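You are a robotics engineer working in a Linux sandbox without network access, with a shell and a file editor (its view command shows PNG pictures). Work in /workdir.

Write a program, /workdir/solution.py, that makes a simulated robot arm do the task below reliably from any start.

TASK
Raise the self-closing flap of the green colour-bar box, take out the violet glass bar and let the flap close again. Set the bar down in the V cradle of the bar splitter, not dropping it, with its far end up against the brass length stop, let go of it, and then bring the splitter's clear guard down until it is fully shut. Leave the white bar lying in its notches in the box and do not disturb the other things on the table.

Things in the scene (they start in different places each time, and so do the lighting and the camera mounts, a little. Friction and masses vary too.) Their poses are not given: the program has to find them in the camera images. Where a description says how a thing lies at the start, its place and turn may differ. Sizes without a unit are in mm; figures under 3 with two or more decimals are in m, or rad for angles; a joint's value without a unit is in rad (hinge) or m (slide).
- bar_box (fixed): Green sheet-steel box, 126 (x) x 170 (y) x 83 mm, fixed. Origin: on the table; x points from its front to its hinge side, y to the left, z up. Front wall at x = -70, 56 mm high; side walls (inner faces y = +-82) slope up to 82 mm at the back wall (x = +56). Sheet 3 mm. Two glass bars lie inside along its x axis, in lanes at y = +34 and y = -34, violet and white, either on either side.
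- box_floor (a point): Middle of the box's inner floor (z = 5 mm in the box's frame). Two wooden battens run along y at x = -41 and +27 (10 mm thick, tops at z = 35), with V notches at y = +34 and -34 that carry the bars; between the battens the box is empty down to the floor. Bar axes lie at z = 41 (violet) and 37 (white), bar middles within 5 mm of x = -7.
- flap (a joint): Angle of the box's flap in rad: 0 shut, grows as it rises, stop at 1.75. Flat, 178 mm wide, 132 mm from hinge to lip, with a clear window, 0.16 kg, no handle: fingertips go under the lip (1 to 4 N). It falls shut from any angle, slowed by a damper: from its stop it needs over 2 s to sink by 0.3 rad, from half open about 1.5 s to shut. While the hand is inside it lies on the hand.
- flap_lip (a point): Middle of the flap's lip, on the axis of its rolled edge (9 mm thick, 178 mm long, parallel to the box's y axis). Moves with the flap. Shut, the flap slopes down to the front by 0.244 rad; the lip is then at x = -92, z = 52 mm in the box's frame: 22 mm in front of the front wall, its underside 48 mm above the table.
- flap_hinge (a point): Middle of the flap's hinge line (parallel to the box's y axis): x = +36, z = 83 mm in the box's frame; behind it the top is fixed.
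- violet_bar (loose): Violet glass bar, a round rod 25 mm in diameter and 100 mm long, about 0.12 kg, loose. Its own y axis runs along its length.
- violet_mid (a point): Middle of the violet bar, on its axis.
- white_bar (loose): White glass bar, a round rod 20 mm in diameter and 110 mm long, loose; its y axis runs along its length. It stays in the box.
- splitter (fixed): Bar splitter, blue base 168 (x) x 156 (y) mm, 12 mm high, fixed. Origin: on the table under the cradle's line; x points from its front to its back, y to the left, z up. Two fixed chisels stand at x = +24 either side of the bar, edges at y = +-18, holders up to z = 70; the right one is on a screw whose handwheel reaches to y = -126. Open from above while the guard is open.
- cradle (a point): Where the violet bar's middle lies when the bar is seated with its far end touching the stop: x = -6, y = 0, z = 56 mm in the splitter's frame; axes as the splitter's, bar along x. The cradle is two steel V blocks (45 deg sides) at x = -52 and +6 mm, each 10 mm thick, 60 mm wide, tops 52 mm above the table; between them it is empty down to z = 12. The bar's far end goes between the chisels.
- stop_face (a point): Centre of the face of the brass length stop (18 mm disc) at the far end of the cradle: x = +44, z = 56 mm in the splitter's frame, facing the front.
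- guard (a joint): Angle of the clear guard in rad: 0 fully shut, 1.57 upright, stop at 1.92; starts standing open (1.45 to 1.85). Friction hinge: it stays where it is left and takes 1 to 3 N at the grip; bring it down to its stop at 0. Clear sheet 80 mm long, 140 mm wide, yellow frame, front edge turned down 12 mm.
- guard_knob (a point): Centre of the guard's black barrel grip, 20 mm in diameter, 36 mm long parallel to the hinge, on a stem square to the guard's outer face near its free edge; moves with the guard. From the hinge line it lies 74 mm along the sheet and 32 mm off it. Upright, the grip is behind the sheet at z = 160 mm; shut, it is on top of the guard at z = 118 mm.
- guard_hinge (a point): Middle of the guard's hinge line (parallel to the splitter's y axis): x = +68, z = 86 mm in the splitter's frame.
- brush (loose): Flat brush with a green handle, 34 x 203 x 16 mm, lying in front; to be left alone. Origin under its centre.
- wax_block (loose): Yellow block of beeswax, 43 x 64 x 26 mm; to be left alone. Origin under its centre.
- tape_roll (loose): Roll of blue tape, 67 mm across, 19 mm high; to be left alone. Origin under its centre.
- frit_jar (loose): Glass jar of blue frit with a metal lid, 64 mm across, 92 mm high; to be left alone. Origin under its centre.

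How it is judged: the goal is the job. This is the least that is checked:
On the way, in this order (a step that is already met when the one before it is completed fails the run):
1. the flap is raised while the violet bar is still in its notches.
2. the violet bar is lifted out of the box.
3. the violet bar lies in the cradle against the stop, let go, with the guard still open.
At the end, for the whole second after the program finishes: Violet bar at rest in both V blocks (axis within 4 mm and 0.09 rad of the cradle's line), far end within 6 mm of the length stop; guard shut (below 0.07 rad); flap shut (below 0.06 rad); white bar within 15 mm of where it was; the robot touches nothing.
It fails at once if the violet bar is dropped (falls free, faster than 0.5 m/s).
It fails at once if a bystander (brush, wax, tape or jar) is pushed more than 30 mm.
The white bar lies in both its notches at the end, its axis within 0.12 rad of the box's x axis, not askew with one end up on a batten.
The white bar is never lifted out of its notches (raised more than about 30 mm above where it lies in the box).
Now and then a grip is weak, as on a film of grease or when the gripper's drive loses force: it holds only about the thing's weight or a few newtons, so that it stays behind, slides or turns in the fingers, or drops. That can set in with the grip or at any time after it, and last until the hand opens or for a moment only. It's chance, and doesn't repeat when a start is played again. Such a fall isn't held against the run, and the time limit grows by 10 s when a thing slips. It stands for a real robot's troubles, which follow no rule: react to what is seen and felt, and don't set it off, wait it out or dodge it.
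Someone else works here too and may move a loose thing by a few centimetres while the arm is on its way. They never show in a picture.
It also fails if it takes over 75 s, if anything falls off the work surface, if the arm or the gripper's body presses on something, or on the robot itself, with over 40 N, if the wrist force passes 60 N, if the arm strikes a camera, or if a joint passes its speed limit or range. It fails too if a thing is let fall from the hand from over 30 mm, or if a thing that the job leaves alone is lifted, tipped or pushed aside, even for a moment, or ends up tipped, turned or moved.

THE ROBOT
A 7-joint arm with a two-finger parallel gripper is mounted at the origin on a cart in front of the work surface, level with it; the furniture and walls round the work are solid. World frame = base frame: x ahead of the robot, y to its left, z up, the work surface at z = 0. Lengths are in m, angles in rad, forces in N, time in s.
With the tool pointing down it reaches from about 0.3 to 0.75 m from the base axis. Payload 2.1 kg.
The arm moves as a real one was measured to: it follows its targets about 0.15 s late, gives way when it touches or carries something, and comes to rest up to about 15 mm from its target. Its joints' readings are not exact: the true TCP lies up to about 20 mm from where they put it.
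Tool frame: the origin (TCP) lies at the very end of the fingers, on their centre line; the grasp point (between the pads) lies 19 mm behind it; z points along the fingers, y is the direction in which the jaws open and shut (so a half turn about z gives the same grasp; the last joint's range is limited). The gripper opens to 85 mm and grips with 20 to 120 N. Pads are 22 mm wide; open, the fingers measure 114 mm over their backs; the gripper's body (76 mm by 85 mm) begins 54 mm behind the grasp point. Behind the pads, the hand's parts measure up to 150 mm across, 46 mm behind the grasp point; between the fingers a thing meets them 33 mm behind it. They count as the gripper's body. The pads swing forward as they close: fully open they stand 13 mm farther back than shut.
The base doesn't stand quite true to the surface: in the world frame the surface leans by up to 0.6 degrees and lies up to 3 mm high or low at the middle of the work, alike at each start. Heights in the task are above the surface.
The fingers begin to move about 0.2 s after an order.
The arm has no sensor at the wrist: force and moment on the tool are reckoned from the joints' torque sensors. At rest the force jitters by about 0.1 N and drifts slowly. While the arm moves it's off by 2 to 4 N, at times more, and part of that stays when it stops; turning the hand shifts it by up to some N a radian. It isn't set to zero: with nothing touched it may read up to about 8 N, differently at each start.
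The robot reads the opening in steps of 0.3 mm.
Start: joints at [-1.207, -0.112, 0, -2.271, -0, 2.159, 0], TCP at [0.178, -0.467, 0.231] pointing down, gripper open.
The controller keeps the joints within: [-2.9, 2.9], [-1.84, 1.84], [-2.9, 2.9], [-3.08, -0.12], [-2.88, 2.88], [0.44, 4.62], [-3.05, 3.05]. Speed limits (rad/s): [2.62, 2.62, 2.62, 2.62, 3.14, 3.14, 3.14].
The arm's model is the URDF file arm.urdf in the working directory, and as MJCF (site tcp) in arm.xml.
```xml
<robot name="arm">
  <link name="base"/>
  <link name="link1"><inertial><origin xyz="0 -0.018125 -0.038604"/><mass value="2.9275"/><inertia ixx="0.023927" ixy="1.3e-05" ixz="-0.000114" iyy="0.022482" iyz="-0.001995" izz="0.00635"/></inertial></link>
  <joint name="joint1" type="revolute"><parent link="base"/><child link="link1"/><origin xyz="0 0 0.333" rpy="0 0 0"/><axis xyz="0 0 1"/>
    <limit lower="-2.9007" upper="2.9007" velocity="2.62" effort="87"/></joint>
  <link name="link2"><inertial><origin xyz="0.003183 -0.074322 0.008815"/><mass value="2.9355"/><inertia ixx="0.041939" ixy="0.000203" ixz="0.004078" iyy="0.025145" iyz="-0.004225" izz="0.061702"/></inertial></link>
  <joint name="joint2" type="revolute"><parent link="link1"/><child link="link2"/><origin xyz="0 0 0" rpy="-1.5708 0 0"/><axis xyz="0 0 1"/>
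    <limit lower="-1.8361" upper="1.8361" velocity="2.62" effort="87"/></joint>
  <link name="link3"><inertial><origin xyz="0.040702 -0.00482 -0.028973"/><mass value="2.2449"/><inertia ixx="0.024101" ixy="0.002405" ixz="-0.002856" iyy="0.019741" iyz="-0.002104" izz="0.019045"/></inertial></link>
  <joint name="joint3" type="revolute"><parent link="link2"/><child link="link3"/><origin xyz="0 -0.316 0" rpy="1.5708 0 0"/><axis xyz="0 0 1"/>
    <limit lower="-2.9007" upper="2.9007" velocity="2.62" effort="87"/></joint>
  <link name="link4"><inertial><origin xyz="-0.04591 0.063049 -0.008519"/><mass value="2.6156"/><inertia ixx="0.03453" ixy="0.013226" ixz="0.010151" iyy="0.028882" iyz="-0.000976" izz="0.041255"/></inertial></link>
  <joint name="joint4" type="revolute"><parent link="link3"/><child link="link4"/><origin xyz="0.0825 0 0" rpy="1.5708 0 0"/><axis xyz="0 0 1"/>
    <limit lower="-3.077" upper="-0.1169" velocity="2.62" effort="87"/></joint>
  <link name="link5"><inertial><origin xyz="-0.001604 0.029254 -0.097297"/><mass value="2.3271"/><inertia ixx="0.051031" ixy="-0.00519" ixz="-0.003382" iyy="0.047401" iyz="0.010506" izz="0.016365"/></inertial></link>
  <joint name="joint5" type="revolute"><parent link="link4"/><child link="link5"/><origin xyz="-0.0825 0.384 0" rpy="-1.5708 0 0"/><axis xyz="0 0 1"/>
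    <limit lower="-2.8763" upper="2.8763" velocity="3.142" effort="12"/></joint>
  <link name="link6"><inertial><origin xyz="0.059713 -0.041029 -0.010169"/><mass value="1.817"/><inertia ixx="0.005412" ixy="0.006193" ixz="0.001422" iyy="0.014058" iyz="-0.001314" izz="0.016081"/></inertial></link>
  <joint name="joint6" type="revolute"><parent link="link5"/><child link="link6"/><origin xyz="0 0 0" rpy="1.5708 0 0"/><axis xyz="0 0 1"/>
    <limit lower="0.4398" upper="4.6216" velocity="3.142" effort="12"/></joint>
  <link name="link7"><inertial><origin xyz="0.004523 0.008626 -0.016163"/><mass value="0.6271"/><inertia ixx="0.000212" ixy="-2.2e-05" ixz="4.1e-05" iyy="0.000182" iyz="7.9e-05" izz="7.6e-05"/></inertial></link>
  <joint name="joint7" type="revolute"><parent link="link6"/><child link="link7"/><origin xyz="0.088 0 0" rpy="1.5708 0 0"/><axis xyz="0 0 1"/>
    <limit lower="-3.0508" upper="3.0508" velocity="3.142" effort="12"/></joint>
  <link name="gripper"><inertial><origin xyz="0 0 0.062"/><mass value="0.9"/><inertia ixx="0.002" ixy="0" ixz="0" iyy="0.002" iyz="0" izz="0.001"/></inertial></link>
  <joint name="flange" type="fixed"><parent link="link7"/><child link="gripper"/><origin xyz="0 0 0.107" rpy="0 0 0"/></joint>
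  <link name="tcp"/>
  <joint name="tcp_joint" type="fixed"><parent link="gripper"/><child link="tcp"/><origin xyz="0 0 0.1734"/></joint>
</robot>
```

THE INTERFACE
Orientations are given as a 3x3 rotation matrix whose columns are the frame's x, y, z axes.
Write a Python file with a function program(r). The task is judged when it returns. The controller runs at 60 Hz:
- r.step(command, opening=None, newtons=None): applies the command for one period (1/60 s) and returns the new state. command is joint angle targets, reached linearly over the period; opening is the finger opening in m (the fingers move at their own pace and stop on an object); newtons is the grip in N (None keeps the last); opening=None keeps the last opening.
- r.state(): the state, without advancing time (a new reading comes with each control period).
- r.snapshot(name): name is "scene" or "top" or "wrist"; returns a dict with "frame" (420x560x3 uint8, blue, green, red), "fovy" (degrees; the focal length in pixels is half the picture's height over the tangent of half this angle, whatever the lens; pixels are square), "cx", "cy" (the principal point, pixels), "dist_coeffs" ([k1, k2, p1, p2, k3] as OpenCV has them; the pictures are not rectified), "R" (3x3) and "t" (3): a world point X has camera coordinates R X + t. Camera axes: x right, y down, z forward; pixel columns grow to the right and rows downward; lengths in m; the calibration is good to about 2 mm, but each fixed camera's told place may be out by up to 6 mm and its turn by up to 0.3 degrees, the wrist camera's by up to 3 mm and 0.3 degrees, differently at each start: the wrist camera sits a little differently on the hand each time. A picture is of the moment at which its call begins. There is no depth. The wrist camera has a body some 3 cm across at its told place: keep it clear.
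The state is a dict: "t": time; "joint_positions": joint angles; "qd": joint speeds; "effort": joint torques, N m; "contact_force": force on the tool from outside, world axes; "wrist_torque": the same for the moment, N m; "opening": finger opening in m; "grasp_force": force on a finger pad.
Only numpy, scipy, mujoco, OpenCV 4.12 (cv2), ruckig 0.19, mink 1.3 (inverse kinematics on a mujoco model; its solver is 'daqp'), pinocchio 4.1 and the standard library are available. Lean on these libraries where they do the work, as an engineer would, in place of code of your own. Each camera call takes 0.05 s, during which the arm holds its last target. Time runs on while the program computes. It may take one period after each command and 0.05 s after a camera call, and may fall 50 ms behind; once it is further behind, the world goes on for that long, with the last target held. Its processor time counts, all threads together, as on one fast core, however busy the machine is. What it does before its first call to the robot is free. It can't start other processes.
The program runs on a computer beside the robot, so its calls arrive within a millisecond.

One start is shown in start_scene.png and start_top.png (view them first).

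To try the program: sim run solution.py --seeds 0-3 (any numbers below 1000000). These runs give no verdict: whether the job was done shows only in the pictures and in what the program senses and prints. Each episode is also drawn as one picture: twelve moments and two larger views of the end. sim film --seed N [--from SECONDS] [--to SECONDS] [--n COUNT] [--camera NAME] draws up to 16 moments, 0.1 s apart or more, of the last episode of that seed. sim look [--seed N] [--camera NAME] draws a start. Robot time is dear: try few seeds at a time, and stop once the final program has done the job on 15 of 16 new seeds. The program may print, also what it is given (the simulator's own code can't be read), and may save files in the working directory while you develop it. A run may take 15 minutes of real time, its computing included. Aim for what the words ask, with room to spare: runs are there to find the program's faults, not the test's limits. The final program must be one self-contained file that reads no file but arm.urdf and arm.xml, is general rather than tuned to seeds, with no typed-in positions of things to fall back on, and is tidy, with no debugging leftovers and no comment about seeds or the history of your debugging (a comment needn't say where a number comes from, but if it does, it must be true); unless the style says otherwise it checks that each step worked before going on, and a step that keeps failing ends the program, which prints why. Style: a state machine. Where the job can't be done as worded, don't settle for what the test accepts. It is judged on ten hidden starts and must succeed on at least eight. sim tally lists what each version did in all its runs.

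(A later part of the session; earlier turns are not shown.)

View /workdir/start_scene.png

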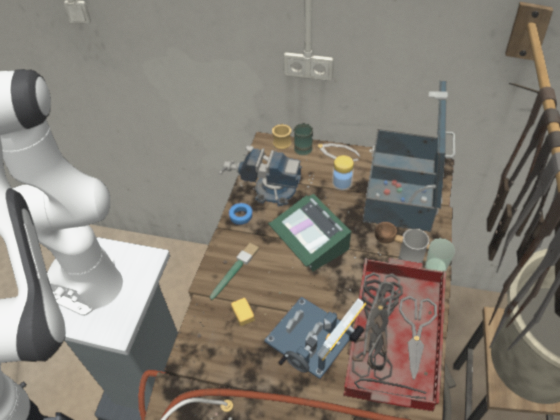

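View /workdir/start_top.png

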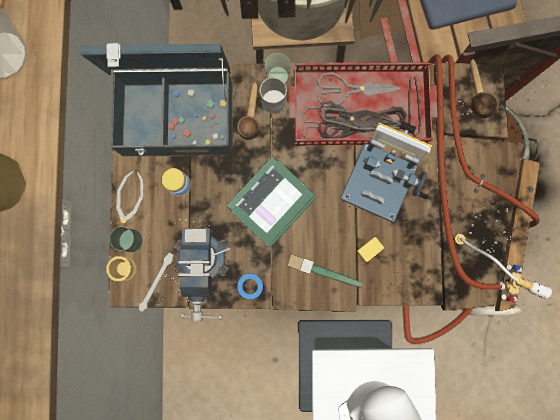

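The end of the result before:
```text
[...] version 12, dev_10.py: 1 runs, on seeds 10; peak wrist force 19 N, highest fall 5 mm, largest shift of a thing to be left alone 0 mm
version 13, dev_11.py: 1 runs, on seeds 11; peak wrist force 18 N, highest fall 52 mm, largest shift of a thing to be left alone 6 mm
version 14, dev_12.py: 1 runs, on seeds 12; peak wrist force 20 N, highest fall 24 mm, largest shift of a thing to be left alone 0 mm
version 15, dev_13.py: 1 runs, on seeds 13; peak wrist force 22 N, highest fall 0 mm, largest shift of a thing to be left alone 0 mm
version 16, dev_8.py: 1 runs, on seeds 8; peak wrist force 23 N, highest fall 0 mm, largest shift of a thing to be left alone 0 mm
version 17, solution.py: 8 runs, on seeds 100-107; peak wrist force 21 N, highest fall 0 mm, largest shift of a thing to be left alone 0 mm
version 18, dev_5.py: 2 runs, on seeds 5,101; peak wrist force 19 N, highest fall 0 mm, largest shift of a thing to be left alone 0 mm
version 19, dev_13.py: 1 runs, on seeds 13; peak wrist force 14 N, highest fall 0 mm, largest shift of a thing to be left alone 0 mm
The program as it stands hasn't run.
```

```bash
cd /workdir && sed -n 355,752p solution.py
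```

```bash
cd /workdir && sim run solution.py --seeds 200-207 2>&1 | tee run200.txt | cut -c1-200
```

```text
        score *= possible
        best = score.argmax()
        candidates.append((score.flat[best], xs.flat[best], ys.flat[best], yaw))
    score, x, y, yaw = max(candidates)
    return pose((x, y, 0), yaw * Z) if score > 0.4 else None


# Points on edges, the edges' directions, the side on which the colour lies, and for a
# rounded edge the radius by which its outline stands off these points.
Edges = namedtuple("Edges", "points directions inward radii")


def edge(a, b, inward, radius=0.0, count=10):
    points = np.linspace(a, b, count) * MM
    return Edges(points, np.tile(unit(points[-1] - points[0]), (count, 1)),
                 np.tile(inward, (count, 1)), np.full(count, radius * MM))


def ring(centre, radius, count=10):
    angles = np.linspace(0, 2 * np.pi, count, endpoint=False)
    outward = np.outer(np.cos(angles), X) + np.outer(np.sin(angles), Y)
    return Edges((centre + radius * outward) * MM, np.cross(Z, outward), outward, np.zeros(count))


def joined(*edges):
    return Edges(*map(np.concatenate, zip(*edges)))


def fit_edges(view, edges, colour, guess, reach):
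    """Refine a fixture's pose on its coloured edges, which are sought up to reach pixels
    from where guess puts them. Returns None if too few of them are found."""
    spread = np.array([0.02] * 3 + [0.005, 0.005, 0.05])
    change = np.zeros(6)

    def placed(change):
        return guess @ pose(change[:3], change[3:])

    for stage, span in enumerate((reach, 9, 5, 3)):
        T = placed(change)
        pixels = view.project(apply(T, edges.points))
        tangents = view.project(apply(T, edges.points + MM * edges.directions)) - pixels
        normals = unit(tangents[:, ::-1] * [1, -1])
        inward = view.project(apply(T, edges.points + MM * edges.inward)) - pixels
        normals *= np.sign((normals * inward).sum(axis=1, keepdims=True))
        stand_off = view.focal * edges.radii / (apply(T, edges.points) @ view.R[2] + view.t[2])
        outline = pixels - stand_off[:, None] * normals

        offsets = np.arange(-span - 2, span + 2.1, 0.5)
        profiles = view.colours(outline[:, None] + offsets[:, None] * normals[:, None]) @ colour
        profiles = cv2.GaussianBlur(profiles, (5, 1), 1.2)
        steps, offsets = profiles[:, 4:] - profiles[:, :-4], offsets[2:-2]
        rows = np.arange(len(steps))
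        if stage == 0:
            # All points vote for one common shift of the picture.
            shifts = np.mgrid[-span:span + 1:2, -span:span + 1:2].reshape(2, -1).T
            shifts = shifts[np.linalg.norm(shifts, axis=1) <= span]
            votes = cv2.dilate(np.clip(steps, 0, 25), np.ones((1, 9)))
            peaks = np.rint(2 * (shifts @ normals.T + span)).astype(int)
            peak = peaks[votes[rows, peaks].sum(axis=1).argmax()]
            shift, strength = offsets[peak], votes[rows, peak]
        else:
            peak = (steps * (1 - 0.4 * np.abs(offsets) / span))[:, 2:-2].argmax(axis=1) + 2
            around = peak[:, None] + np.arange(-2, 3)
            weights = np.clip(steps[rows[:, None], around], 1e-3, None) ** 2
            shift = (weights * offsets[around]).sum(axis=1) / weights.sum(axis=1)
            strength = steps[rows, peak]
        found = pixels + shift[:, None] * normals
        in_view = np.all((outline > 4) & (outline < [view.image.shape[1] - 4, FINGER_ROW]), axis=1)
        used = in_view & (strength > 6)
        if used.sum() < 25:
            return None

        def misfit(change):
            gaps = view.project(apply(placed(change), edges.points[used])) - found[used]
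            return (gaps * normals[used]).sum(axis=1)

        change = least_squares(lambda c: np.r_[misfit(c), c / spread], change, x_scale=spread,
                               loss="soft_l1" if stage < 2 else "cauchy", f_scale=0.8, max_nfev=15).x
    agreeing = (np.abs(misfit(change)) < 1.5).sum()
    return placed(change) if agreeing > 0.6 * in_view.sum() else None


# ---------------------------------------------------------------- the box

BOX_LOOKS = [(GREEN, (6, 16), [(-112, 72, 108, -1), (-96, 56, 89, 1), (-68, 36, 68, -0.5)]),
             (GREY, (150, 210), [(10, 36, 68, -1), (-68, 0, 68, 1)])]
FLAP_HINGE = np.array([36.0, 0, 83])
FLAP_LENGTH = 132
FLAP_SHUT = -14.0   # the flap's slope in degrees, front end up being positive
LANE = 34


def on_flap(distance, y, slope=FLAP_SHUT, above=0.8):
    """The point of the flap's outer face at distance from the hinge, in mm."""
    s, c = np.sin(np.radians(slope)), np.cos(np.radians(slope))
    return FLAP_HINGE + distance * np.array([-c, 0, s]) + above * np.array([s, 0, c]) + y * Y


# The window's four edges and the flap's sides.
FLAP_EDGES = joined(
    edge(on_flap(104, -62), on_flap(104, 62), -X, count=14),
    edge(on_flap(41.5, -62), on_flap(41.5, 62), X),
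    *[edge(on_flap(46, 67.5 * s), on_flap(99, 67.5 * s), s * Y) for s in (-1, 1)],
    *[edge(on_flap(30, 89 * s), on_flap(124, 89 * s), -s * Y, count=14) for s in (-1, 1)])
BOX_FROM_ABOVE = joined(FLAP_EDGES, edge((-92, -84, 52), (-92, 84, 52), X, radius=4.5, count=20))
BOX_FROM_FRONT = joined(
    FLAP_EDGES, edge((-70, -80, 0), (-70, 80, 0), Z, count=20),
    *[edge((-70, 85 * s, 4), (-70, 85 * s, 34), -s * Y, count=8) for s in (-1, 1)])


def flap_is_up(view, box):
    """True if the box's green floor shows where the shut flap's bright window would be."""
    floor = np.array([[(x, y, 5) for y in (-8, 0, 8)] for x in (-25, -15, -5)]) * MM
    return np.median(view.colours(view.project(apply(box, floor))) @ GREEN) > 18


# ---------------------------------------------------------------- the splitter

SPLITTER_LOOKS = [(BLUE, (-10, 10), [(-116, 10, 104, -1), (-88, 70, 78, 1)])]
# The base's front and sides, its two front washers and the V blocks' far edges.
SPLITTER_EDGES = joined(
    edge((-85, -72, 3), (-85, 68, 3), X, radius=3, count=20),
    edge((-80, -77, 9), (0, -77, 9), Y, radius=3, count=14),
    edge((-80, 73, 9), (0, 73, 9), -Y, radius=3, count=14),
    ring((-76, -68, 13), 8.5), ring((-76, 64, 13), 8.5),
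    *[edge((-47, 16 * s, 50.6), (-47, 26 * s, 40.6), X, count=5) for s in (-1, 1)],
    *[edge((11, 3 * s, 41.3), (11, 12 * s, 50.3), X, count=4) for s in (-1, 1)])
GUARD_HINGE = np.array([68.0, 0, 86])
CRADLE = np.array([-6.0, 0, 56])


def on_guard(angle, distance, above, y=0.0):
    """The point at distance along the guard's sheet and above its outer face, in mm."""
    s, c = np.sin(angle), np.cos(angle)
    return GUARD_HINGE + (above * s - distance * c) * X + y * Y + (distance * s + above * c) * Z


def guard_angle(view, splitter):
    """The angle that best explains the guard's yellow frame and its black grip."""
    angles = np.arange(-0.1, 1.95, 0.01)

    def colours(points):
        placed = np.stack([on_guard(angles[:, None], *point) for point in points], axis=1)
        return view.colours(view.project(apply(splitter, placed * MM)))

    # The open guard shows the end face of its frame, the shut one the frame's top.
    rim_distance = 80 - 3 * np.clip(np.cos(angles[:, None]), 0, 1)
    rim = colours([(rim_distance, 4.3, s * y) for s in (-1, 1) for y in (28, 40, 52, 64)]) @ YELLOW
    sides = colours([(d, 4.3, y) for y in (-66, 66) for d in (25, 45, 65)]) @ YELLOW
    grip = colours([(74 + 8.5 * np.cos(a), 32 + 8.5 * np.sin(a), y)
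                    for y in (-14, 14) for a in np.arange(8) * np.pi / 4]) @ GREY
    score = (np.clip(rim, 0, 120).mean(axis=1) + 0.5 * np.clip(sides, 0, 120).mean(axis=1)
             - 2 * np.minimum(grip, 130).mean(axis=1))
    return angles[np.argmax(cv2.GaussianBlur(score[None], (7, 1), 0))]


# ---------------------------------------------------------------- the violet bar

BAR_RADIUS = 12.3 * MM      # of its slightly faceted outline
BAR_LENGTH = 100 * MM


def violet_blob(view, min_area=300):
    """Mask of the largest violet patch in the picture, or None."""
    blue, green, red = cv2.split(cv2.GaussianBlur(view.image, (3, 3), 0).astype(np.float32))
    strength = np.minimum(blue, red) - green
    # A level tied to the most violet pixels leaves out the glow around a bright bar.
    level = 0.42 * np.partition(strength, -min_area, axis=None)[-min_area]
    if level < 5:
        return None
    # Bright things seen through the glass cut pale bands across it.
    patches = cv2.morphologyEx(np.uint8(strength > level), cv2.MORPH_CLOSE, np.ones((13, 13)))
    _, labels, stats, _ = cv2.connectedComponentsWithStats(patches)
    areas = stats[1:, cv2.CC_STAT_AREA]
    if areas.max() < min_area:
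        return None
    blob = np.uint8(labels == 1 + areas.argmax())
    # The border is put halfway between the violet and whatever lies beside it.
    window = np.ones((5, 5), np.uint8)
    halfway = (cv2.dilate(strength, window) + cv2.erode(strength, window)) / 2
    return cv2.erode(blob, window) | cv2.dilate(blob, window[:3, :3]) & (strength > halfway)


def fit_bar(view, guess, spread):
    """Fit the bar's outline to the violet patch. The bar's pose has x along its axis;
    spread is how far guess is trusted in x, y, z (mm), pitch and yaw (degrees)."""
    blob = violet_blob(view)
    if blob is None:
        return None
    contours, _ = cv2.findContours(blob, cv2.RETR_EXTERNAL, cv2.CHAIN_APPROX_NONE)
    border = max(contours, key=len)[::2, 0].astype(float)
    angles = np.linspace(0, 2 * np.pi, 24, endpoint=False)
    rim = BAR_RADIUS * (np.outer(np.cos(angles), Y) + np.outer(np.sin(angles), Z))
    rims = np.r_[rim - BAR_LENGTH / 2 * X, rim + BAR_LENGTH / 2 * X]
    spread = np.r_[np.array(spread[:3]) * MM, np.radians(spread[3:])]

    def placed(change):
        return guess @ pose(change[:3], (0, *change[3:]))

    def outside(change):
        corners = view.project(apply(placed(change), rims))
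        corners = corners[cv2.convexHull(np.float32(corners), returnPoints=False)[:, 0]]
        normals = unit((np.roll(corners, -1, axis=0) - corners)[:, ::-1] * [1, -1])
        return (border @ normals.T - (corners * normals).sum(axis=1)).max(axis=1) + 0.5

    def misfit(change, slack):
        # Border points deep inside the outline belong to whatever hides the bar there.
        gaps = outside(change)
        return np.r_[np.where(gaps > 0, gaps, slack * np.tanh(gaps / slack)), 4 * change / spread]

    change = np.zeros(5)
    for slack in (8.0, 1.5):
        change = least_squares(misfit, change, args=(slack,), x_scale=spread, max_nfev=25).x
    gaps = outside(change)
    return placed(change) if np.mean(np.abs(gaps) < 2) > 0.35 and np.mean(gaps > 3) < 0.05 else None


def locate_bar(view, height):
    """The pose of a bar that lies anyhow at about height, pointing away from the robot."""
    blob = violet_blob(view)
    if blob is None:
        return None
    points = view.on_level(np.argwhere(blob)[::4, ::-1], height)
    centre = points.mean(axis=0)
    axis = np.linalg.svd(points - centre, full_matrices=False)[2][0]
    return fit_bar(view, along(centre, axis * np.sign(axis @ centre)), (30, 20, 20, 20, 20))


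# ---------------------------------------------------------------- the job

# Openings are in mm, grips in N, tilts in degrees.
WIDE_OPEN = 85
BAR_OPENING = 44        # leaves room between the box's side wall and the white bar
LOOSE_OPENING = 38
KNOB_OPENING = 58
BAR_GRIP = 50
LIGHT_GRIP = 20
GRIP_TILT = 22          # keeps the hand clear of the raised flap
FINGERTIP_RANGE = (-27.5, -15.0)    # where along the splitter the TCP clears both V blocks
LONGEST_SLIDE = 20      # beyond this the fingers would meet the far V block
MAX_VISITS = 5

# Outermost points of the hand at LOOSE_OPENING, and blocks (mm) that enclose the fixtures.
HAND_POINTS = np.array([(sx * x, sy * y, z) for sx in (-1, 1) for sy in (-1, 1) for x, y, z in (
    (11, 26, -3), (11, 34, -15), (14, 34, -35), (18, 45, -48), (19, 62, -65), (38, 42, -73))]) * MM
BOX_SOLIDS = [((-97, -89, 0), (-50, 89, 62)), ((-50, -89, 0), (56, 89, 85))]
SPLITTER_SOLIDS = [((-88, -80, 0), (80, 76, 12)), ((-57, -30, 0), (-47, 30, 52)),
                   ((1, -126, 0), (80, 66, 90))]


def clearance(points, frame, solids):
    """Roughly how far (mm) the points stay outside the blocks of a fixture at frame."""
    points = apply(np.linalg.inv(frame), points) / MM
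    return min(np.maximum(low - points, points - high).max(axis=1).min() for low, high in solids)


def grip_at(tilt=GRIP_TILT, depth=12):
    """The TCP in the frame of a round thing, the fingertips depth mm beyond its axis."""
    return hand(0, 0, 0, tilt) @ pose(depth * MM * Z)


def loose_grip(x, tilt, roll):
    """A shallow grip x mm from the middle of a bar on the table, rolled about its axis."""
    return pose(x * MM * X, np.radians(roll) * X) @ grip_at(tilt, depth=9)


def backed_off(T, distance):
    return T @ pose(-distance * MM * Z)


def raised(T, distance):
    return pose(distance * MM * Z) @ T


def position(frame, T):
    return local(frame, T)[:3, 3] / MM


def slant(frame, bar):
    """The angle in degrees between a bar and the frame's x axis."""
    return np.degrees(np.arccos(min(1.0, abs(frame[:3, 0] @ bar[:3, 0]))))


class Job:
    """The state machine: each state is a method that returns the next one."""

    def __init__(self, robot):
        self.robot = robot
        self.arm = Arm(robot)
        self.box = self.splitter = None
        self.bar = None         # where the bar was last known to lie
        self.hold = None        # the TCP in the bar's frame while the bar is gripped
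        self.felt_stop = False  # whether the guard was felt to come onto its stop
        self.trouble = None
        self.visits = Counter()

    def run(self):
        state = self.survey
        while state:
            self.visits[state] += 1
            if self.visits[state] > MAX_VISITS:
                raise Failure(f"{state.__name__} keeps failing: {self.trouble}")
            print(f"{self.arm.state['t']:5.1f} s  {state.__name__}")
            state = state()

    # ---- helpers

    def retry(self, state, trouble):
        self.trouble = trouble
        print(f"         {trouble}")
        return state

    def go(self, *poses, **options):
        if not self.arm.move(*poses, **options):
            raise Failure("the hand ran into something")

    def travel(self, T, height):
        """Go to T, crossing over no lower than height (mm), and come to rest."""
        ends = (self.arm.target, T)
        far = np.linalg.norm(ends[0][:2, 3] - ends[1][:2, 3]) > 30 * MM
        over = [raised(end, height - end[2, 3] / MM) for end in ends
                if far and end[2, 3] / MM < height - 10]
        self.go(*over, T, speed=0.4)
        self.arm.settle()

    def holding_bar(self):
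        return 18 < self.arm.opening < 30

    def held_bar(self):
        return self.arm.tcp @ np.linalg.inv(self.hold)

    def grip_bar(self, opening=BAR_OPENING):
        """Close on the bar, a second time if the grip feels weak. True if it is held."""
        self.arm.work_fingers(0, BAR_GRIP)
        if self.holding_bar() and self.arm.state["grasp_force"] < 0.5 * BAR_GRIP:
            print("         the grip feels weak")
            self.arm.work_fingers(opening)
            self.arm.work_fingers(0, BAR_GRIP)
        return self.holding_bar()

    def sight_splitter(self, view, reach=16):
        found = fit_edges(view, SPLITTER_EDGES, BLUE, self.splitter, reach)
        if found is not None:
            self.splitter = found
        return found is not None

    def look_again(self, fixture, *looks, **options):
        """A new rough pose of a fixture, from the wrist camera high above it."""
        self.travel(fixture @ hand(0, 0, 300), 230)
        found = find_fixture(self.arm.look(), *looks, **options)
        return fixture if found is None else found

    def in_cradle(self, bar):
        x, y, z = position(self.splitter, bar) - CRADLE
        return -40 < x < 8 and abs(y) < 3.5 and abs(z) < 5 and slant(self.splitter, bar) < 5

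    def gap_to_stop(self, bar):
        return CRADLE[0] - position(self.splitter, bar)[0]

    def in_box(self, bar):
        x, y, _ = position(self.box, bar)
        return -90 < x < 56 and abs(y) < 85

    def over_splitter(self):
        return self.splitter @ hand(35, 0, 235, 10)

    # ---- finding things

    def survey(self):
        top = View(self.robot.snapshot("top"))
        self.box = find_fixture(top, 70, BOX_LOOKS)
        self.splitter = find_fixture(top, 12, SPLITTER_LOOKS, apart_from=self.box)
        if self.box is None or self.splitter is None:
            return self.retry(self.survey, "the top camera does not show both fixtures")
        self.go(raised(self.arm.target, 100))
        if not self.arm.swing(self.over_splitter()):
            raise Failure("the arm ran into something")
        return self.inspect_splitter

    def inspect_splitter(self):
        self.arm.settle()
        view = self.arm.look()
        if not self.sight_splitter(view, reach=40):
            self.splitter = self.look_again(self.splitter, 12, SPLITTER_LOOKS, apart_from=self.box)
            self.travel(self.over_splitter(), 230)
            return self.retry(self.inspect_splitter, "the splitter's edges are not found")
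        if guard_angle(view, self.splitter) < 1.3:
            return self.retry(self.inspect_splitter, "the guard does not stand open")
        return self.inspect_box

    def inspect_box(self):
        self.travel(self.box @ hand(0, 0, 140, 6), 200)
        box = fit_edges(self.arm.look(), BOX_FROM_ABOVE, GREEN, self.box, 40)
        if box is None:
            self.box = self.look_again(self.box, 70, BOX_LOOKS)
            return self.retry(self.inspect_box, "the box's edges are not found")
        self.box = box
        return self.raise_flap
```

```text
seed 200: ran (40.66 s, 0.29 s of it while the program computed)
  peaks (forces smoothed over 0.04 s; joint_speed as a share of its limit): {'wrist_N': 15.36, 'joint_speed': 0.53}
  printed:
      0.0 s  survey
      2.5 s  inspect_splitter
      2.7 s  inspect_box
      5.0 s  raise_flap
     11.7 s  grip_in_box
     14.1 s  withdraw
     16.4 s  carry
     19.5 s  set_down
     22.3 s  check_bar
     22.3 s  slide_to_stop
     26.6 s  check_bar
     28.7 s  shut_guard
     36.9 s  check_guard
             guard at -0.00 rad, bar 0.5 mm from the stop
     37.1 s  check_flap
    done
seed 201: ran (49.57 s, 0.27 s of it while the program computed)
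  peaks (forces smoothed over 0.04 s; joint_speed as a share of its limit): {'wrist_N': 20.2, 'joint_speed': 0.53}
  printed:
      0.0 s  survey
      2.4 s  inspect_splitter
      2.6 s  inspect_box
      4.8 s  raise_flap
     11.8 s  grip_in_box
     14.2 s  withdraw
     16.6 s  carry
     20.1 s  set_down
     22.8 s  check_bar
     22.8 s  slide_to_stop
     27.6 s  check_bar
     27.6 s  slide_to_stop
     32.0 s  check_bar
     35.0 s  shut_guard
     45.8 s  check_guard
             guard at -0.00 rad, bar -0.3 mm from the stop
     46.1 s  check_flap
    done
seed 202: ran (44.28 s, 0.25 s of it while the program computed)
  peaks (forces smoothed over 0.04 s; joint_speed as a share of its limit): {'wrist_N': 18.02, 'joint_speed': 0.54}
  printed:
      0.0 s  survey
      2.4 s  inspect_splitter
      2.5 s  inspect_box
      5.0 s  raise_flap
     12.1 s  grip_in_box
     14.6 s  withdraw
     17.0 s  carry
     21.6 s  set_down
     24.4 s  check_bar
     24.4 s  slide_to_stop
     28.6 s  check_bar
     31.9 s  shut_guard
     40.3 s  check_guard
             guard at -0.00 rad, bar 0.5 mm from the stop
     40.7 s  check_flap
    done
seed 203: ran (40.48 s, 0.29 s of it while the program computed)
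  peaks (forces smoothed over 0.04 s; joint_speed as a share of its limit): {'wrist_N': 15.23, 'joint_speed': 0.54}
  printed:
      0.0 s  survey
      2.5 s  inspect_splitter
      2.6 s  inspect_box
      4.9 s  raise_flap
     12.1 s  grip_in_box
     14.5 s  withdraw
     16.9 s  carry
     19.9 s  set_down
     22.6 s  check_bar
     22.6 s  slide_to_stop
     26.9 s  check_bar
     29.0 s  shut_guard
     36.7 s  check_guard
             guard at -0.02 rad, bar 0.8 mm from the stop
     37.0 s  check_flap
    done
seed 204: ran (41.78 s, 0.23 s of it while the program computed)
  peaks (forces smoothed over 0.04 s; joint_speed as a share of its limit): {'wrist_N': 17.07, 'joint_speed': 0.53}
  printed:
      0.0 s  survey
      2.4 s  inspect_splitter
      2.5 s  inspect_box
      4.6 s  raise_flap
     11.9 s  grip_in_box
     14.4 s  withdraw
     16.8 s  carry
     20.4 s  set_down
     23.1 s  check_bar
     23.1 s  slide_to_stop
     27.5 s  check_bar
     30.0 s  shut_guard
     38.2 s  check_guard
             guard at -0.01 rad, bar 0.7 mm from the stop
     38.4 s  check_flap
    done
seed 205: ran (41.54 s, 0.23 s of it while the program computed)
  peaks (forces smoothed over 0.04 s; joint_speed as a share of its limit): {'wrist_N': 15.5, 'joint_speed': 0.54}
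  printed:
      0.0 s  survey
      2.5 s  inspect_splitter
      2.6 s  inspect_box
      4.8 s  raise_flap
     12.7 s  grip_in_box
     15.2 s  withdraw
     17.7 s  carry
     20.7 s  set_down
     23.4 s  check_bar
     23.4 s  slide_to_stop
     27.7 s  check_bar
     29.8 s  shut_guard
     38.0 s  check_guard
             guard at -0.01 rad, bar 0.7 mm from the stop
     38.1 s  check_flap
    done
seed 206: ran (41.4 s, 0.23 s of it while the program computed)
  peaks (forces smoothed over 0.04 s; joint_speed as a share of its limit): {'wrist_N': 15.96, 'joint_speed': 0.54}
  printed:
      0.0 s  survey
      2.4 s  inspect_splitter
      2.6 s  inspect_box
      4.7 s  raise_flap
     12.3 s  grip_in_box
     14.8 s  withdraw
     17.2 s  carry
     20.1 s  set_down
     22.9 s  check_bar
     22.9 s  slide_to_stop
     27.0 s  check_bar
     29.4 s  shut_guard
     37.9 s  check_guard
             guard at -0.01 rad, bar 0.0 mm from the stop
     38.0 s  check_flap
    done
seed 207: ran (42.73 s, 0.22 s of it while the program computed)
  peaks (forces smoothed over 0.04 s; joint_speed as a share of its limit): {'wrist_N': 14.94, 'joint_speed': 0.53}
  printed:
      0.0 s  survey
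      2.4 s  inspect_splitter
      2.5 s  inspect_box
      4.9 s  raise_flap
     12.4 s  grip_in_box
     14.8 s  withdraw
     17.2 s  carry
     21.0 s  set_down
     23.7 s  check_bar
     23.7 s  slide_to_stop
     28.0 s  check_bar
     30.4 s  shut_guard
     39.0 s  check_guard
             guard at -0.01 rad, bar 0.3 mm from the stop
     39.2 s  check_flap
    done
seed 200 drawn, picture: /workdir/pics/film_50_200.png
seed 201 drawn, picture: /workdir/pics/film_50_201.png
seed 202 drawn, picture: /workdir/pics/film_50_202.png
seed 203 drawn, picture: /workdir/pics/film_50_203.png
seed 204 drawn, picture: /workdir/pics/film_50_204.png
seed 205 drawn, picture: /workdir/pics/film_50_205.png
seed 206 drawn, picture: /workdir/pics/film_50_206.png
seed 207 drawn, picture: /workdir/pics/film_50_207.png
8 run
```

View /workdir/pics/film_50_201.png

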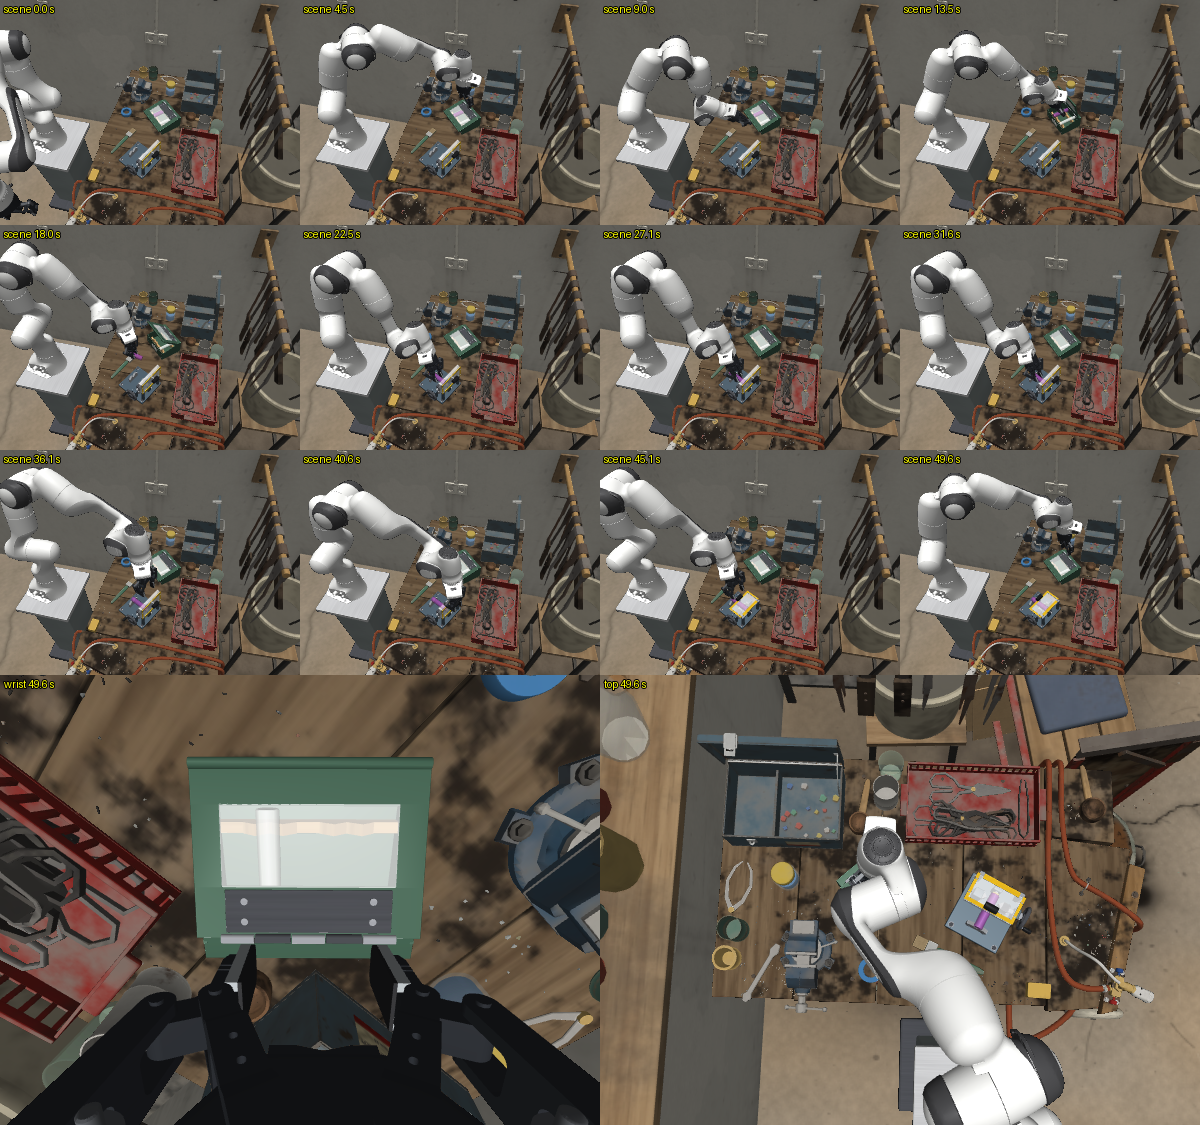

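```bash
cd /workdir && sim run solution.py --seeds 208-215 2>&1 | tee run208.txt | grep -v "drawn" | cut -c1-200; sim tally | tail -4
cat > montage.py <<'E'
import cv2,glob,sys,numpy as np
a,b=int(sys.argv[1]),int(sys.argv[2])
t=[]
for s in range(a,b+1):
    f=sorted(glob.glob(f'pics/film_*_{s}.png'))[-1]
    im=cv2.imread(f)
    w=im[675+60:675+300,150:470]; top=im[675+90:675+390,700:1140]
    top=cv2.resize(top,(int(440*240/300*1.3),312)); w=cv2.resize(w,(416,312))
    x=np.hstack([w,top]); cv2.putText(x,str(s),(5,20),0,.7,(0,255,255),2); t.append(x)
cv2.imwrite(f'pics/m_{a}.png',np.vstack([np.hstack(t[i:i+2]) for i in range(0,len(t),2)]))
E
python3 montage.py 200 207; python3 montage.py 208 215
```

```text
seed 208: ran (43.99 s, 0.21 s of it while the program computed)
  peaks (forces smoothed over 0.04 s; joint_speed as a share of its limit): {'wrist_N': 17.17, 'joint_speed': 0.59}
  printed:
      0.0 s  survey
      2.4 s  inspect_splitter
      2.5 s  inspect_box
      4.5 s  raise_flap
     14.1 s  grip_in_box
     16.8 s  withdraw
     19.2 s  carry
     22.6 s  set_down
     25.3 s  check_bar
     25.3 s  slide_to_stop
     29.5 s  check_bar
     32.2 s  shut_guard
     40.6 s  check_guard
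             guard at -0.01 rad, bar 0.2 mm from the stop
     40.7 s  check_flap
    done
seed 209: ran (43.88 s, 0.24 s of it while the program computed)
  peaks (forces smoothed over 0.04 s; joint_speed as a share of its limit): {'wrist_N': 16.87, 'joint_speed': 0.54}
  printed:
      0.0 s  survey
      2.5 s  inspect_splitter
      2.6 s  inspect_box
      4.6 s  raise_flap
     12.2 s  grip_in_box
     14.7 s  withdraw
     17.1 s  carry
     20.2 s  set_down
     22.9 s  check_bar
     22.9 s  slide_to_stop
     27.3 s  check_bar
     30.5 s  shut_guard
     40.3 s  check_guard
             guard at -0.01 rad, bar 1.0 mm from the stop
     40.6 s  check_flap
    done
seed 210: ran (42.39 s, 0.42 s of it while the program computed)
  peaks (forces smoothed over 0.04 s; joint_speed as a share of its limit): {'wrist_N': 19.32, 'joint_speed': 0.53}
  printed:
      0.0 s  survey
      2.6 s  inspect_splitter
      2.7 s  inspect_box
      4.9 s  raise_flap
     13.2 s  grip_in_box
     15.7 s  withdraw
     18.0 s  carry
     21.1 s  set_down
     23.8 s  check_bar
     23.8 s  slide_to_stop
     28.0 s  check_bar
     30.4 s  shut_guard
     38.7 s  check_guard
             guard at -0.01 rad, bar 0.4 mm from the stop
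     38.9 s  check_flap
    done
seed 211: ran (42.73 s, 0.24 s of it while the program computed)
  peaks (forces smoothed over 0.04 s; joint_speed as a share of its limit): {'wrist_N': 16.91, 'joint_speed': 0.53}
  printed:
      0.0 s  survey
      2.4 s  inspect_splitter
      2.6 s  inspect_box
      4.8 s  raise_flap
     12.1 s  grip_in_box
     14.5 s  withdraw
     16.9 s  carry
     20.4 s  set_down
     23.1 s  check_bar
     23.1 s  slide_to_stop
     27.5 s  check_bar
     30.3 s  shut_guard
     38.9 s  check_guard
             guard at -0.01 rad, bar 0.4 mm from the stop
     39.3 s  check_flap
    done
seed 212: ran (42.89 s, 0.16 s of it while the program computed)
  peaks (forces smoothed over 0.04 s; joint_speed as a share of its limit): {'wrist_N': 20.17, 'joint_speed': 0.53}
  printed:
      0.0 s  survey
      2.4 s  inspect_splitter
      2.5 s  inspect_box
      4.6 s  raise_flap
     12.2 s  grip_in_box
     14.7 s  withdraw
     17.1 s  carry
     21.0 s  set_down
     23.7 s  check_bar
     23.7 s  slide_to_stop
     28.0 s  check_bar
     30.8 s  shut_guard
     39.4 s  check_guard
             guard at -0.00 rad, bar -0.6 mm from the stop
     39.6 s  check_flap
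    done
seed 213: ran (42.39 s, 0.23 s of it while the program computed)
  peaks (forces smoothed over 0.04 s; joint_speed as a share of its limit): {'wrist_N': 16.9, 'joint_speed': 0.53}
  printed:
      0.0 s  survey
      2.5 s  inspect_splitter
      2.6 s  inspect_box
      4.7 s  raise_flap
     12.7 s  grip_in_box
     15.2 s  withdraw
     17.6 s  carry
     21.2 s  set_down
     23.9 s  check_bar
     23.9 s  slide_to_stop
     28.3 s  check_bar
     30.6 s  shut_guard
     38.9 s  check_guard
             guard at -0.00 rad, bar 0.6 mm from the stop
     39.0 s  check_flap
    done
seed 214: ran (50.77 s, 0.27 s of it while the program computed)
  peaks (forces smoothed over 0.04 s; joint_speed as a share of its limit): {'wrist_N': 17.96, 'joint_speed': 0.53}
  printed:
      0.0 s  survey
      2.5 s  inspect_splitter
      2.6 s  inspect_box
      5.0 s  raise_flap
     15.1 s  grip_in_box
     18.1 s  withdraw
     20.6 s  carry
     24.6 s  set_down
     27.2 s  check_bar
     27.2 s  slide_to_stop
     32.0 s  check_bar
     32.0 s  slide_to_stop
     36.3 s  check_bar
     38.6 s  shut_guard
     47.0 s  check_guard
             guard at -0.01 rad, bar 0.1 mm from the stop
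     47.1 s  check_flap
    done
seed 215: ran (42.3 s, 0.18 s of it while the program computed)
  peaks (forces smoothed over 0.04 s; joint_speed as a share of its limit): {'wrist_N': 17.9, 'joint_speed': 0.53}
  printed:
      0.0 s  survey
      2.4 s  inspect_splitter
      2.5 s  inspect_box
      4.7 s  raise_flap
     12.0 s  grip_in_box
     14.4 s  withdraw
     16.8 s  carry
     20.4 s  set_down
     23.1 s  check_bar
     23.1 s  slide_to_stop
     27.5 s  check_bar
     30.4 s  shut_guard
     38.5 s  check_guard
             guard at -0.00 rad, bar -0.0 mm from the stop
     38.8 s  check_flap
    done
8 run
version 17, solution.py: 8 runs, on seeds 100-107; peak wrist force 21 N, highest fall 0 mm, largest shift of a thing to be left alone 0 mm
version 18, dev_5.py: 2 runs, on seeds 5,101; peak wrist force 19 N, highest fall 0 mm, largest shift of a thing to be left alone 0 mm
version 19, dev_13.py: 1 runs, on seeds 13; peak wrist force 14 N, highest fall 0 mm, largest shift of a thing to be left alone 0 mm
version 20, solution.py as it stands: 16 runs, on seeds 200-215; peak wrist force 20 N, highest fall 0 mm, largest shift of a thing to be left alone 0 mm
```

View /workdir/pics/m_200.png

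View /workdir/pics/m_208.png

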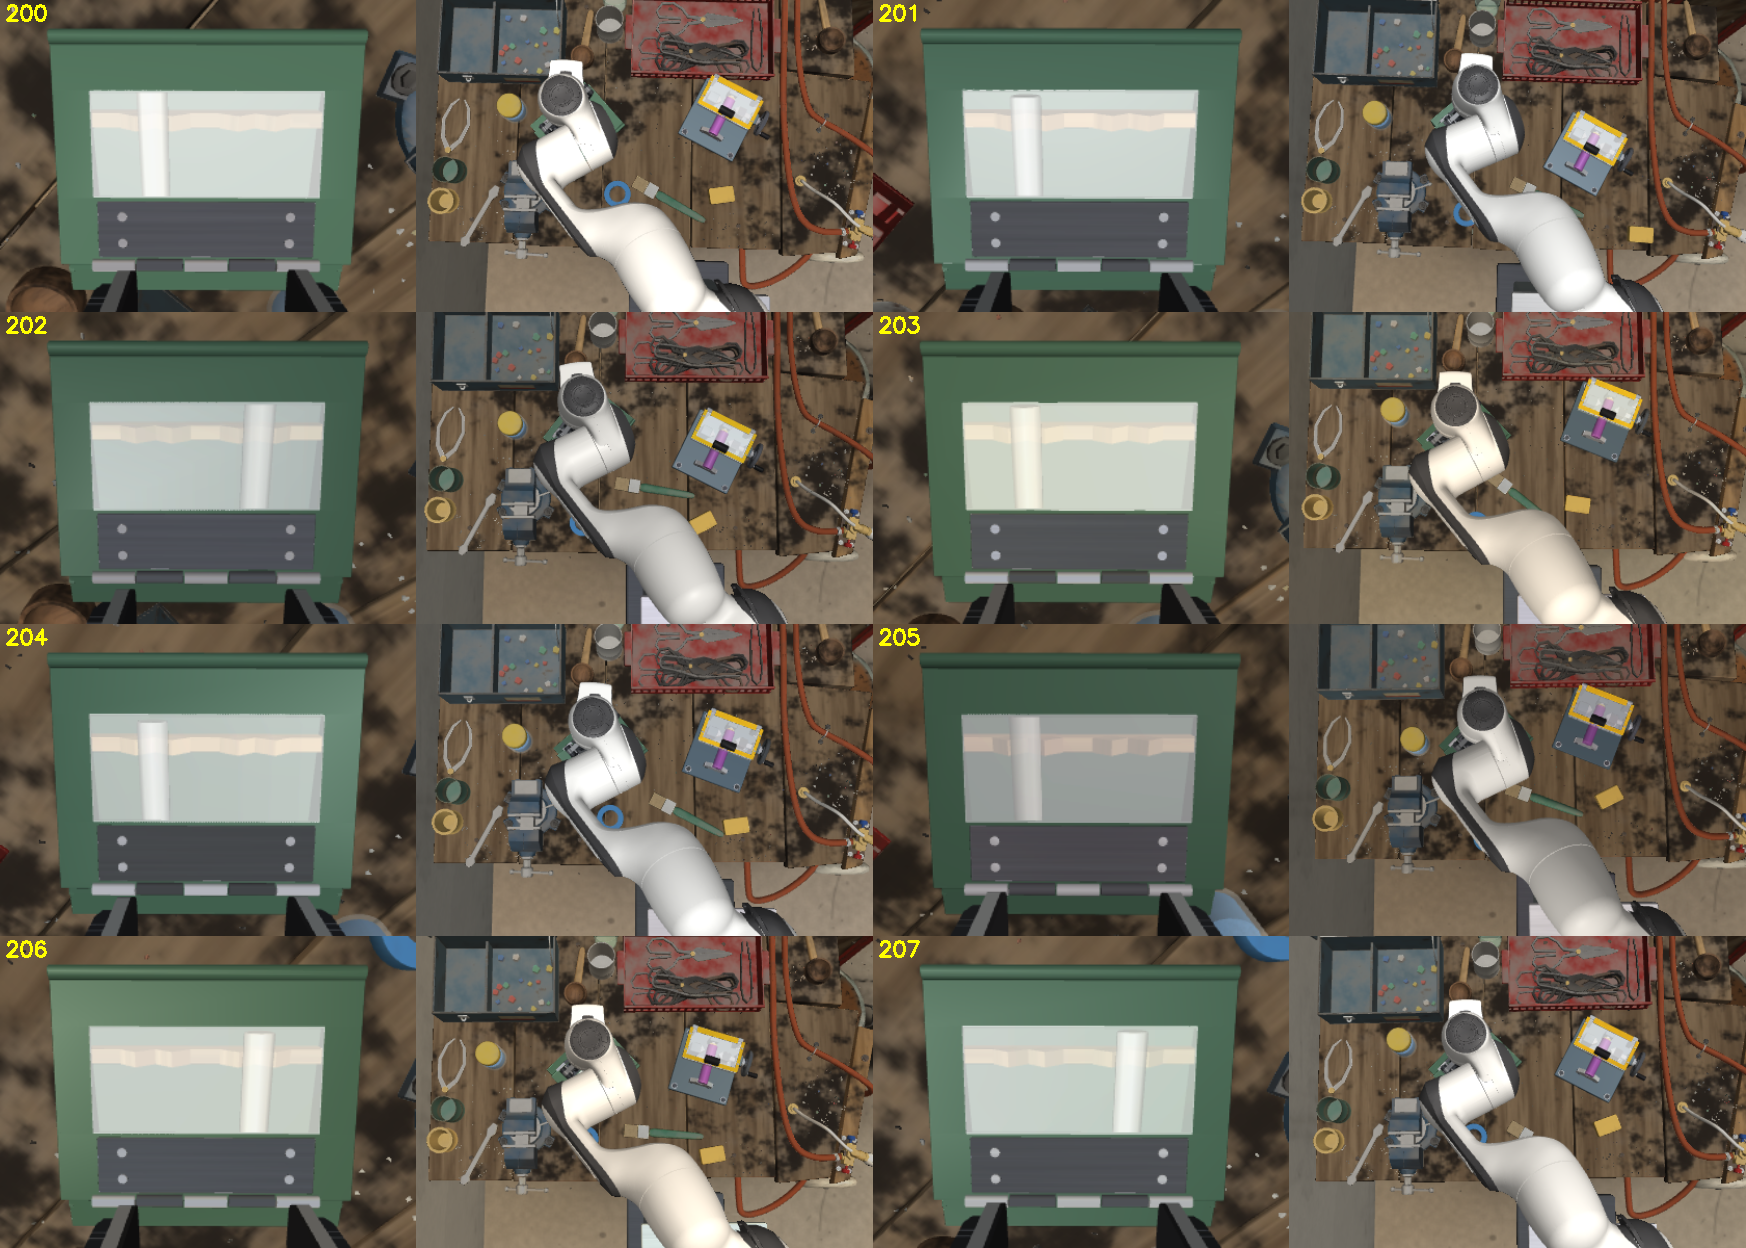

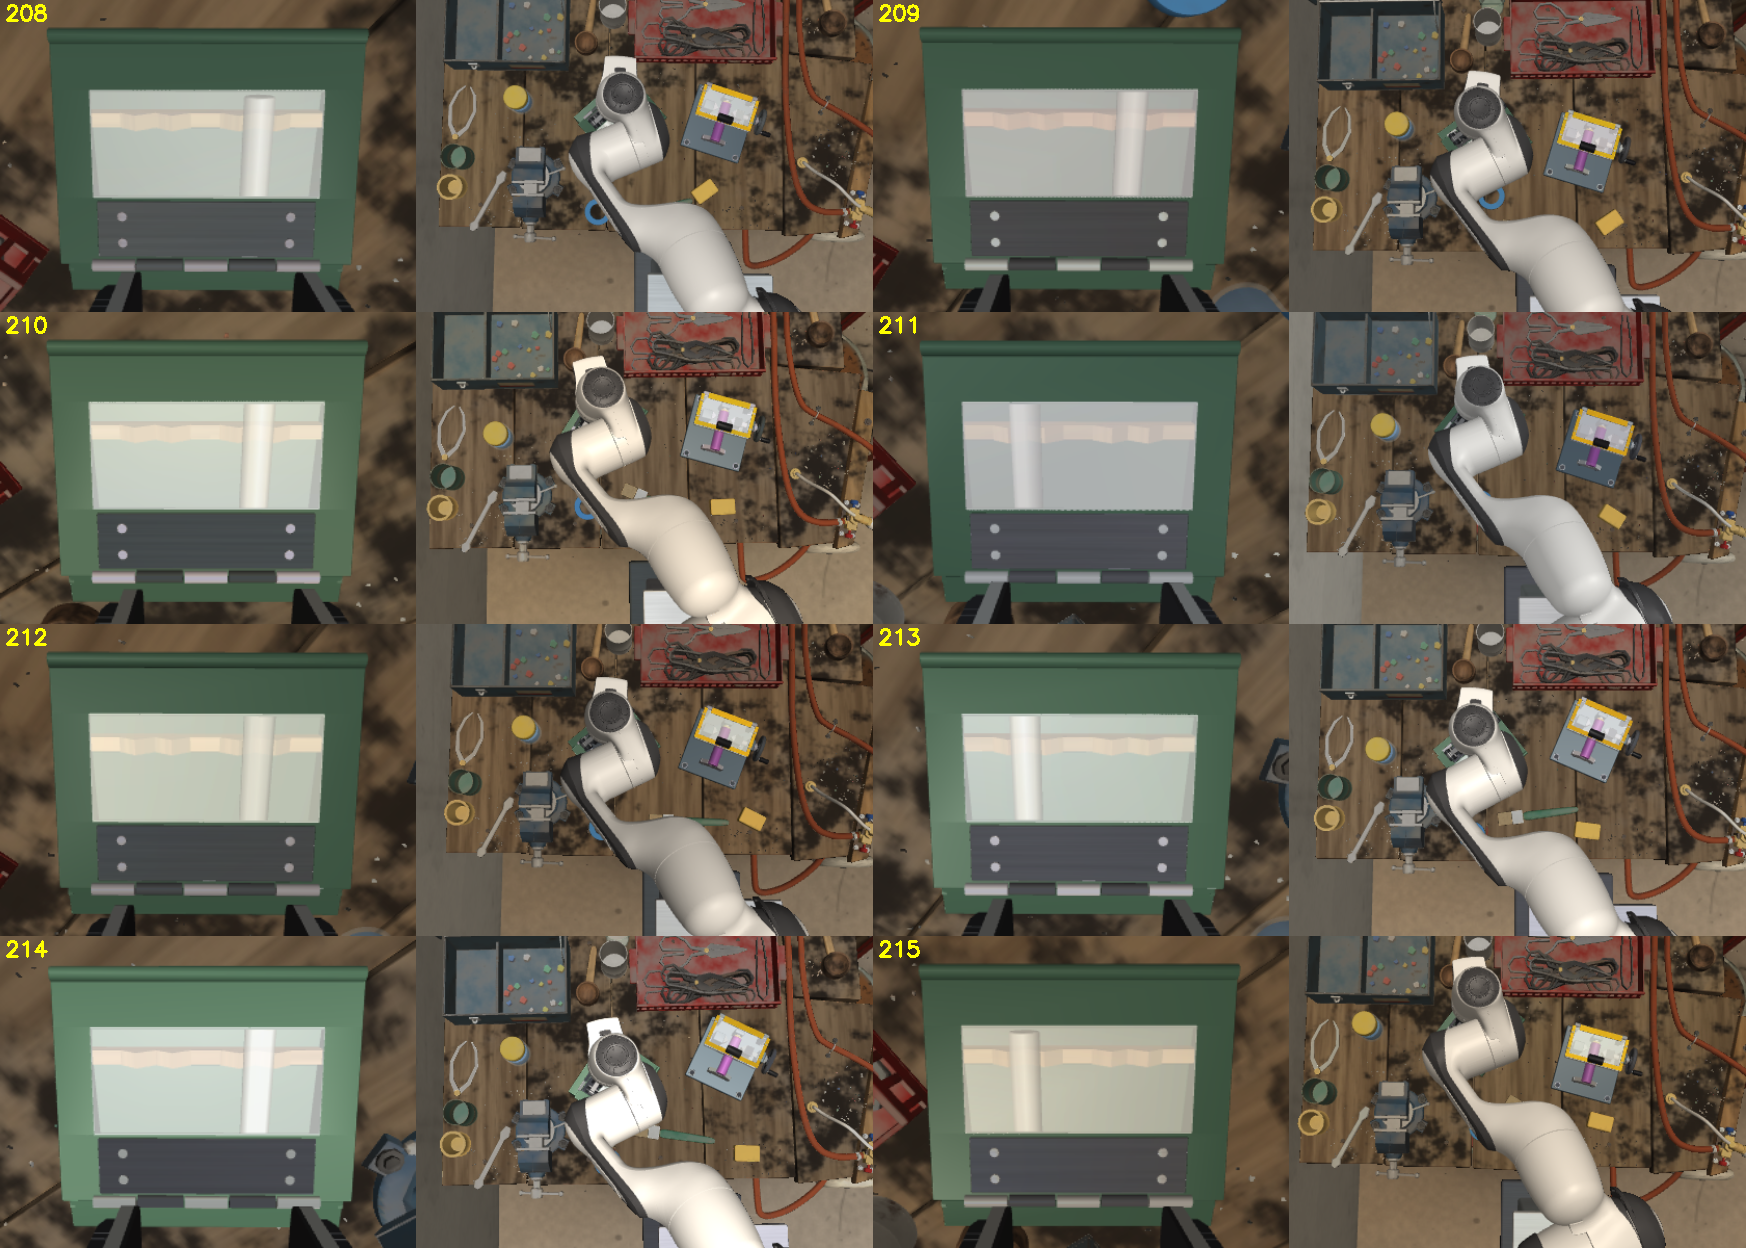

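```bash
cd /workdir && awk 'length>110' solution.py | wc -l; grep -n -i -E "seed [0-9]|debug|todo|open\(|imwrite|pickle" solution.py; python3 - <<'E'
import ast,re
s=open('solution.py').read(); t=ast.parse(s)
names=set()
for n in ast.walk(t):
    if isinstance(n,(ast.FunctionDef,ast.ClassDef)): names.add(n.name)
    if isinstance(n,ast.Name) and isinstance(n.ctx,ast.Store): names.add(n.id)
    if isinstance(n,(ast.Import,ast.ImportFrom)): names|={a.name for a in n.names}
print([x for x in names if len(re.findall(r'\b'+x+r'\b',s))<2])
E
sim tally | head -5; sim tally --help 2>&1 | head
```

```text
0
['numpy', 'program']
versions 1-8: 23 runs
version 9, dev_9.py: 1 runs, on seeds 9; peak wrist force 21 N, highest fall 63 mm, largest shift of a thing to be left alone 0 mm
version 10, dev_10.py: 1 runs, on seeds 10; peak wrist force 18 N, highest fall 7 mm, largest shift of a thing to be left alone 0 mm
version 11, dev_8.py: 1 runs, on seeds 8; peak wrist force 37 N, highest fall 6 mm, largest shift of a thing to be left alone 0 mm
version 12, dev_10.py: 1 runs, on seeds 10; peak wrist force 19 N, highest fall 5 mm, largest shift of a thing to be left alone 0 mm
usage: sim tally [-h] [program]

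positional arguments:
  program

options:
  -h, --help  show this help message and exit
```

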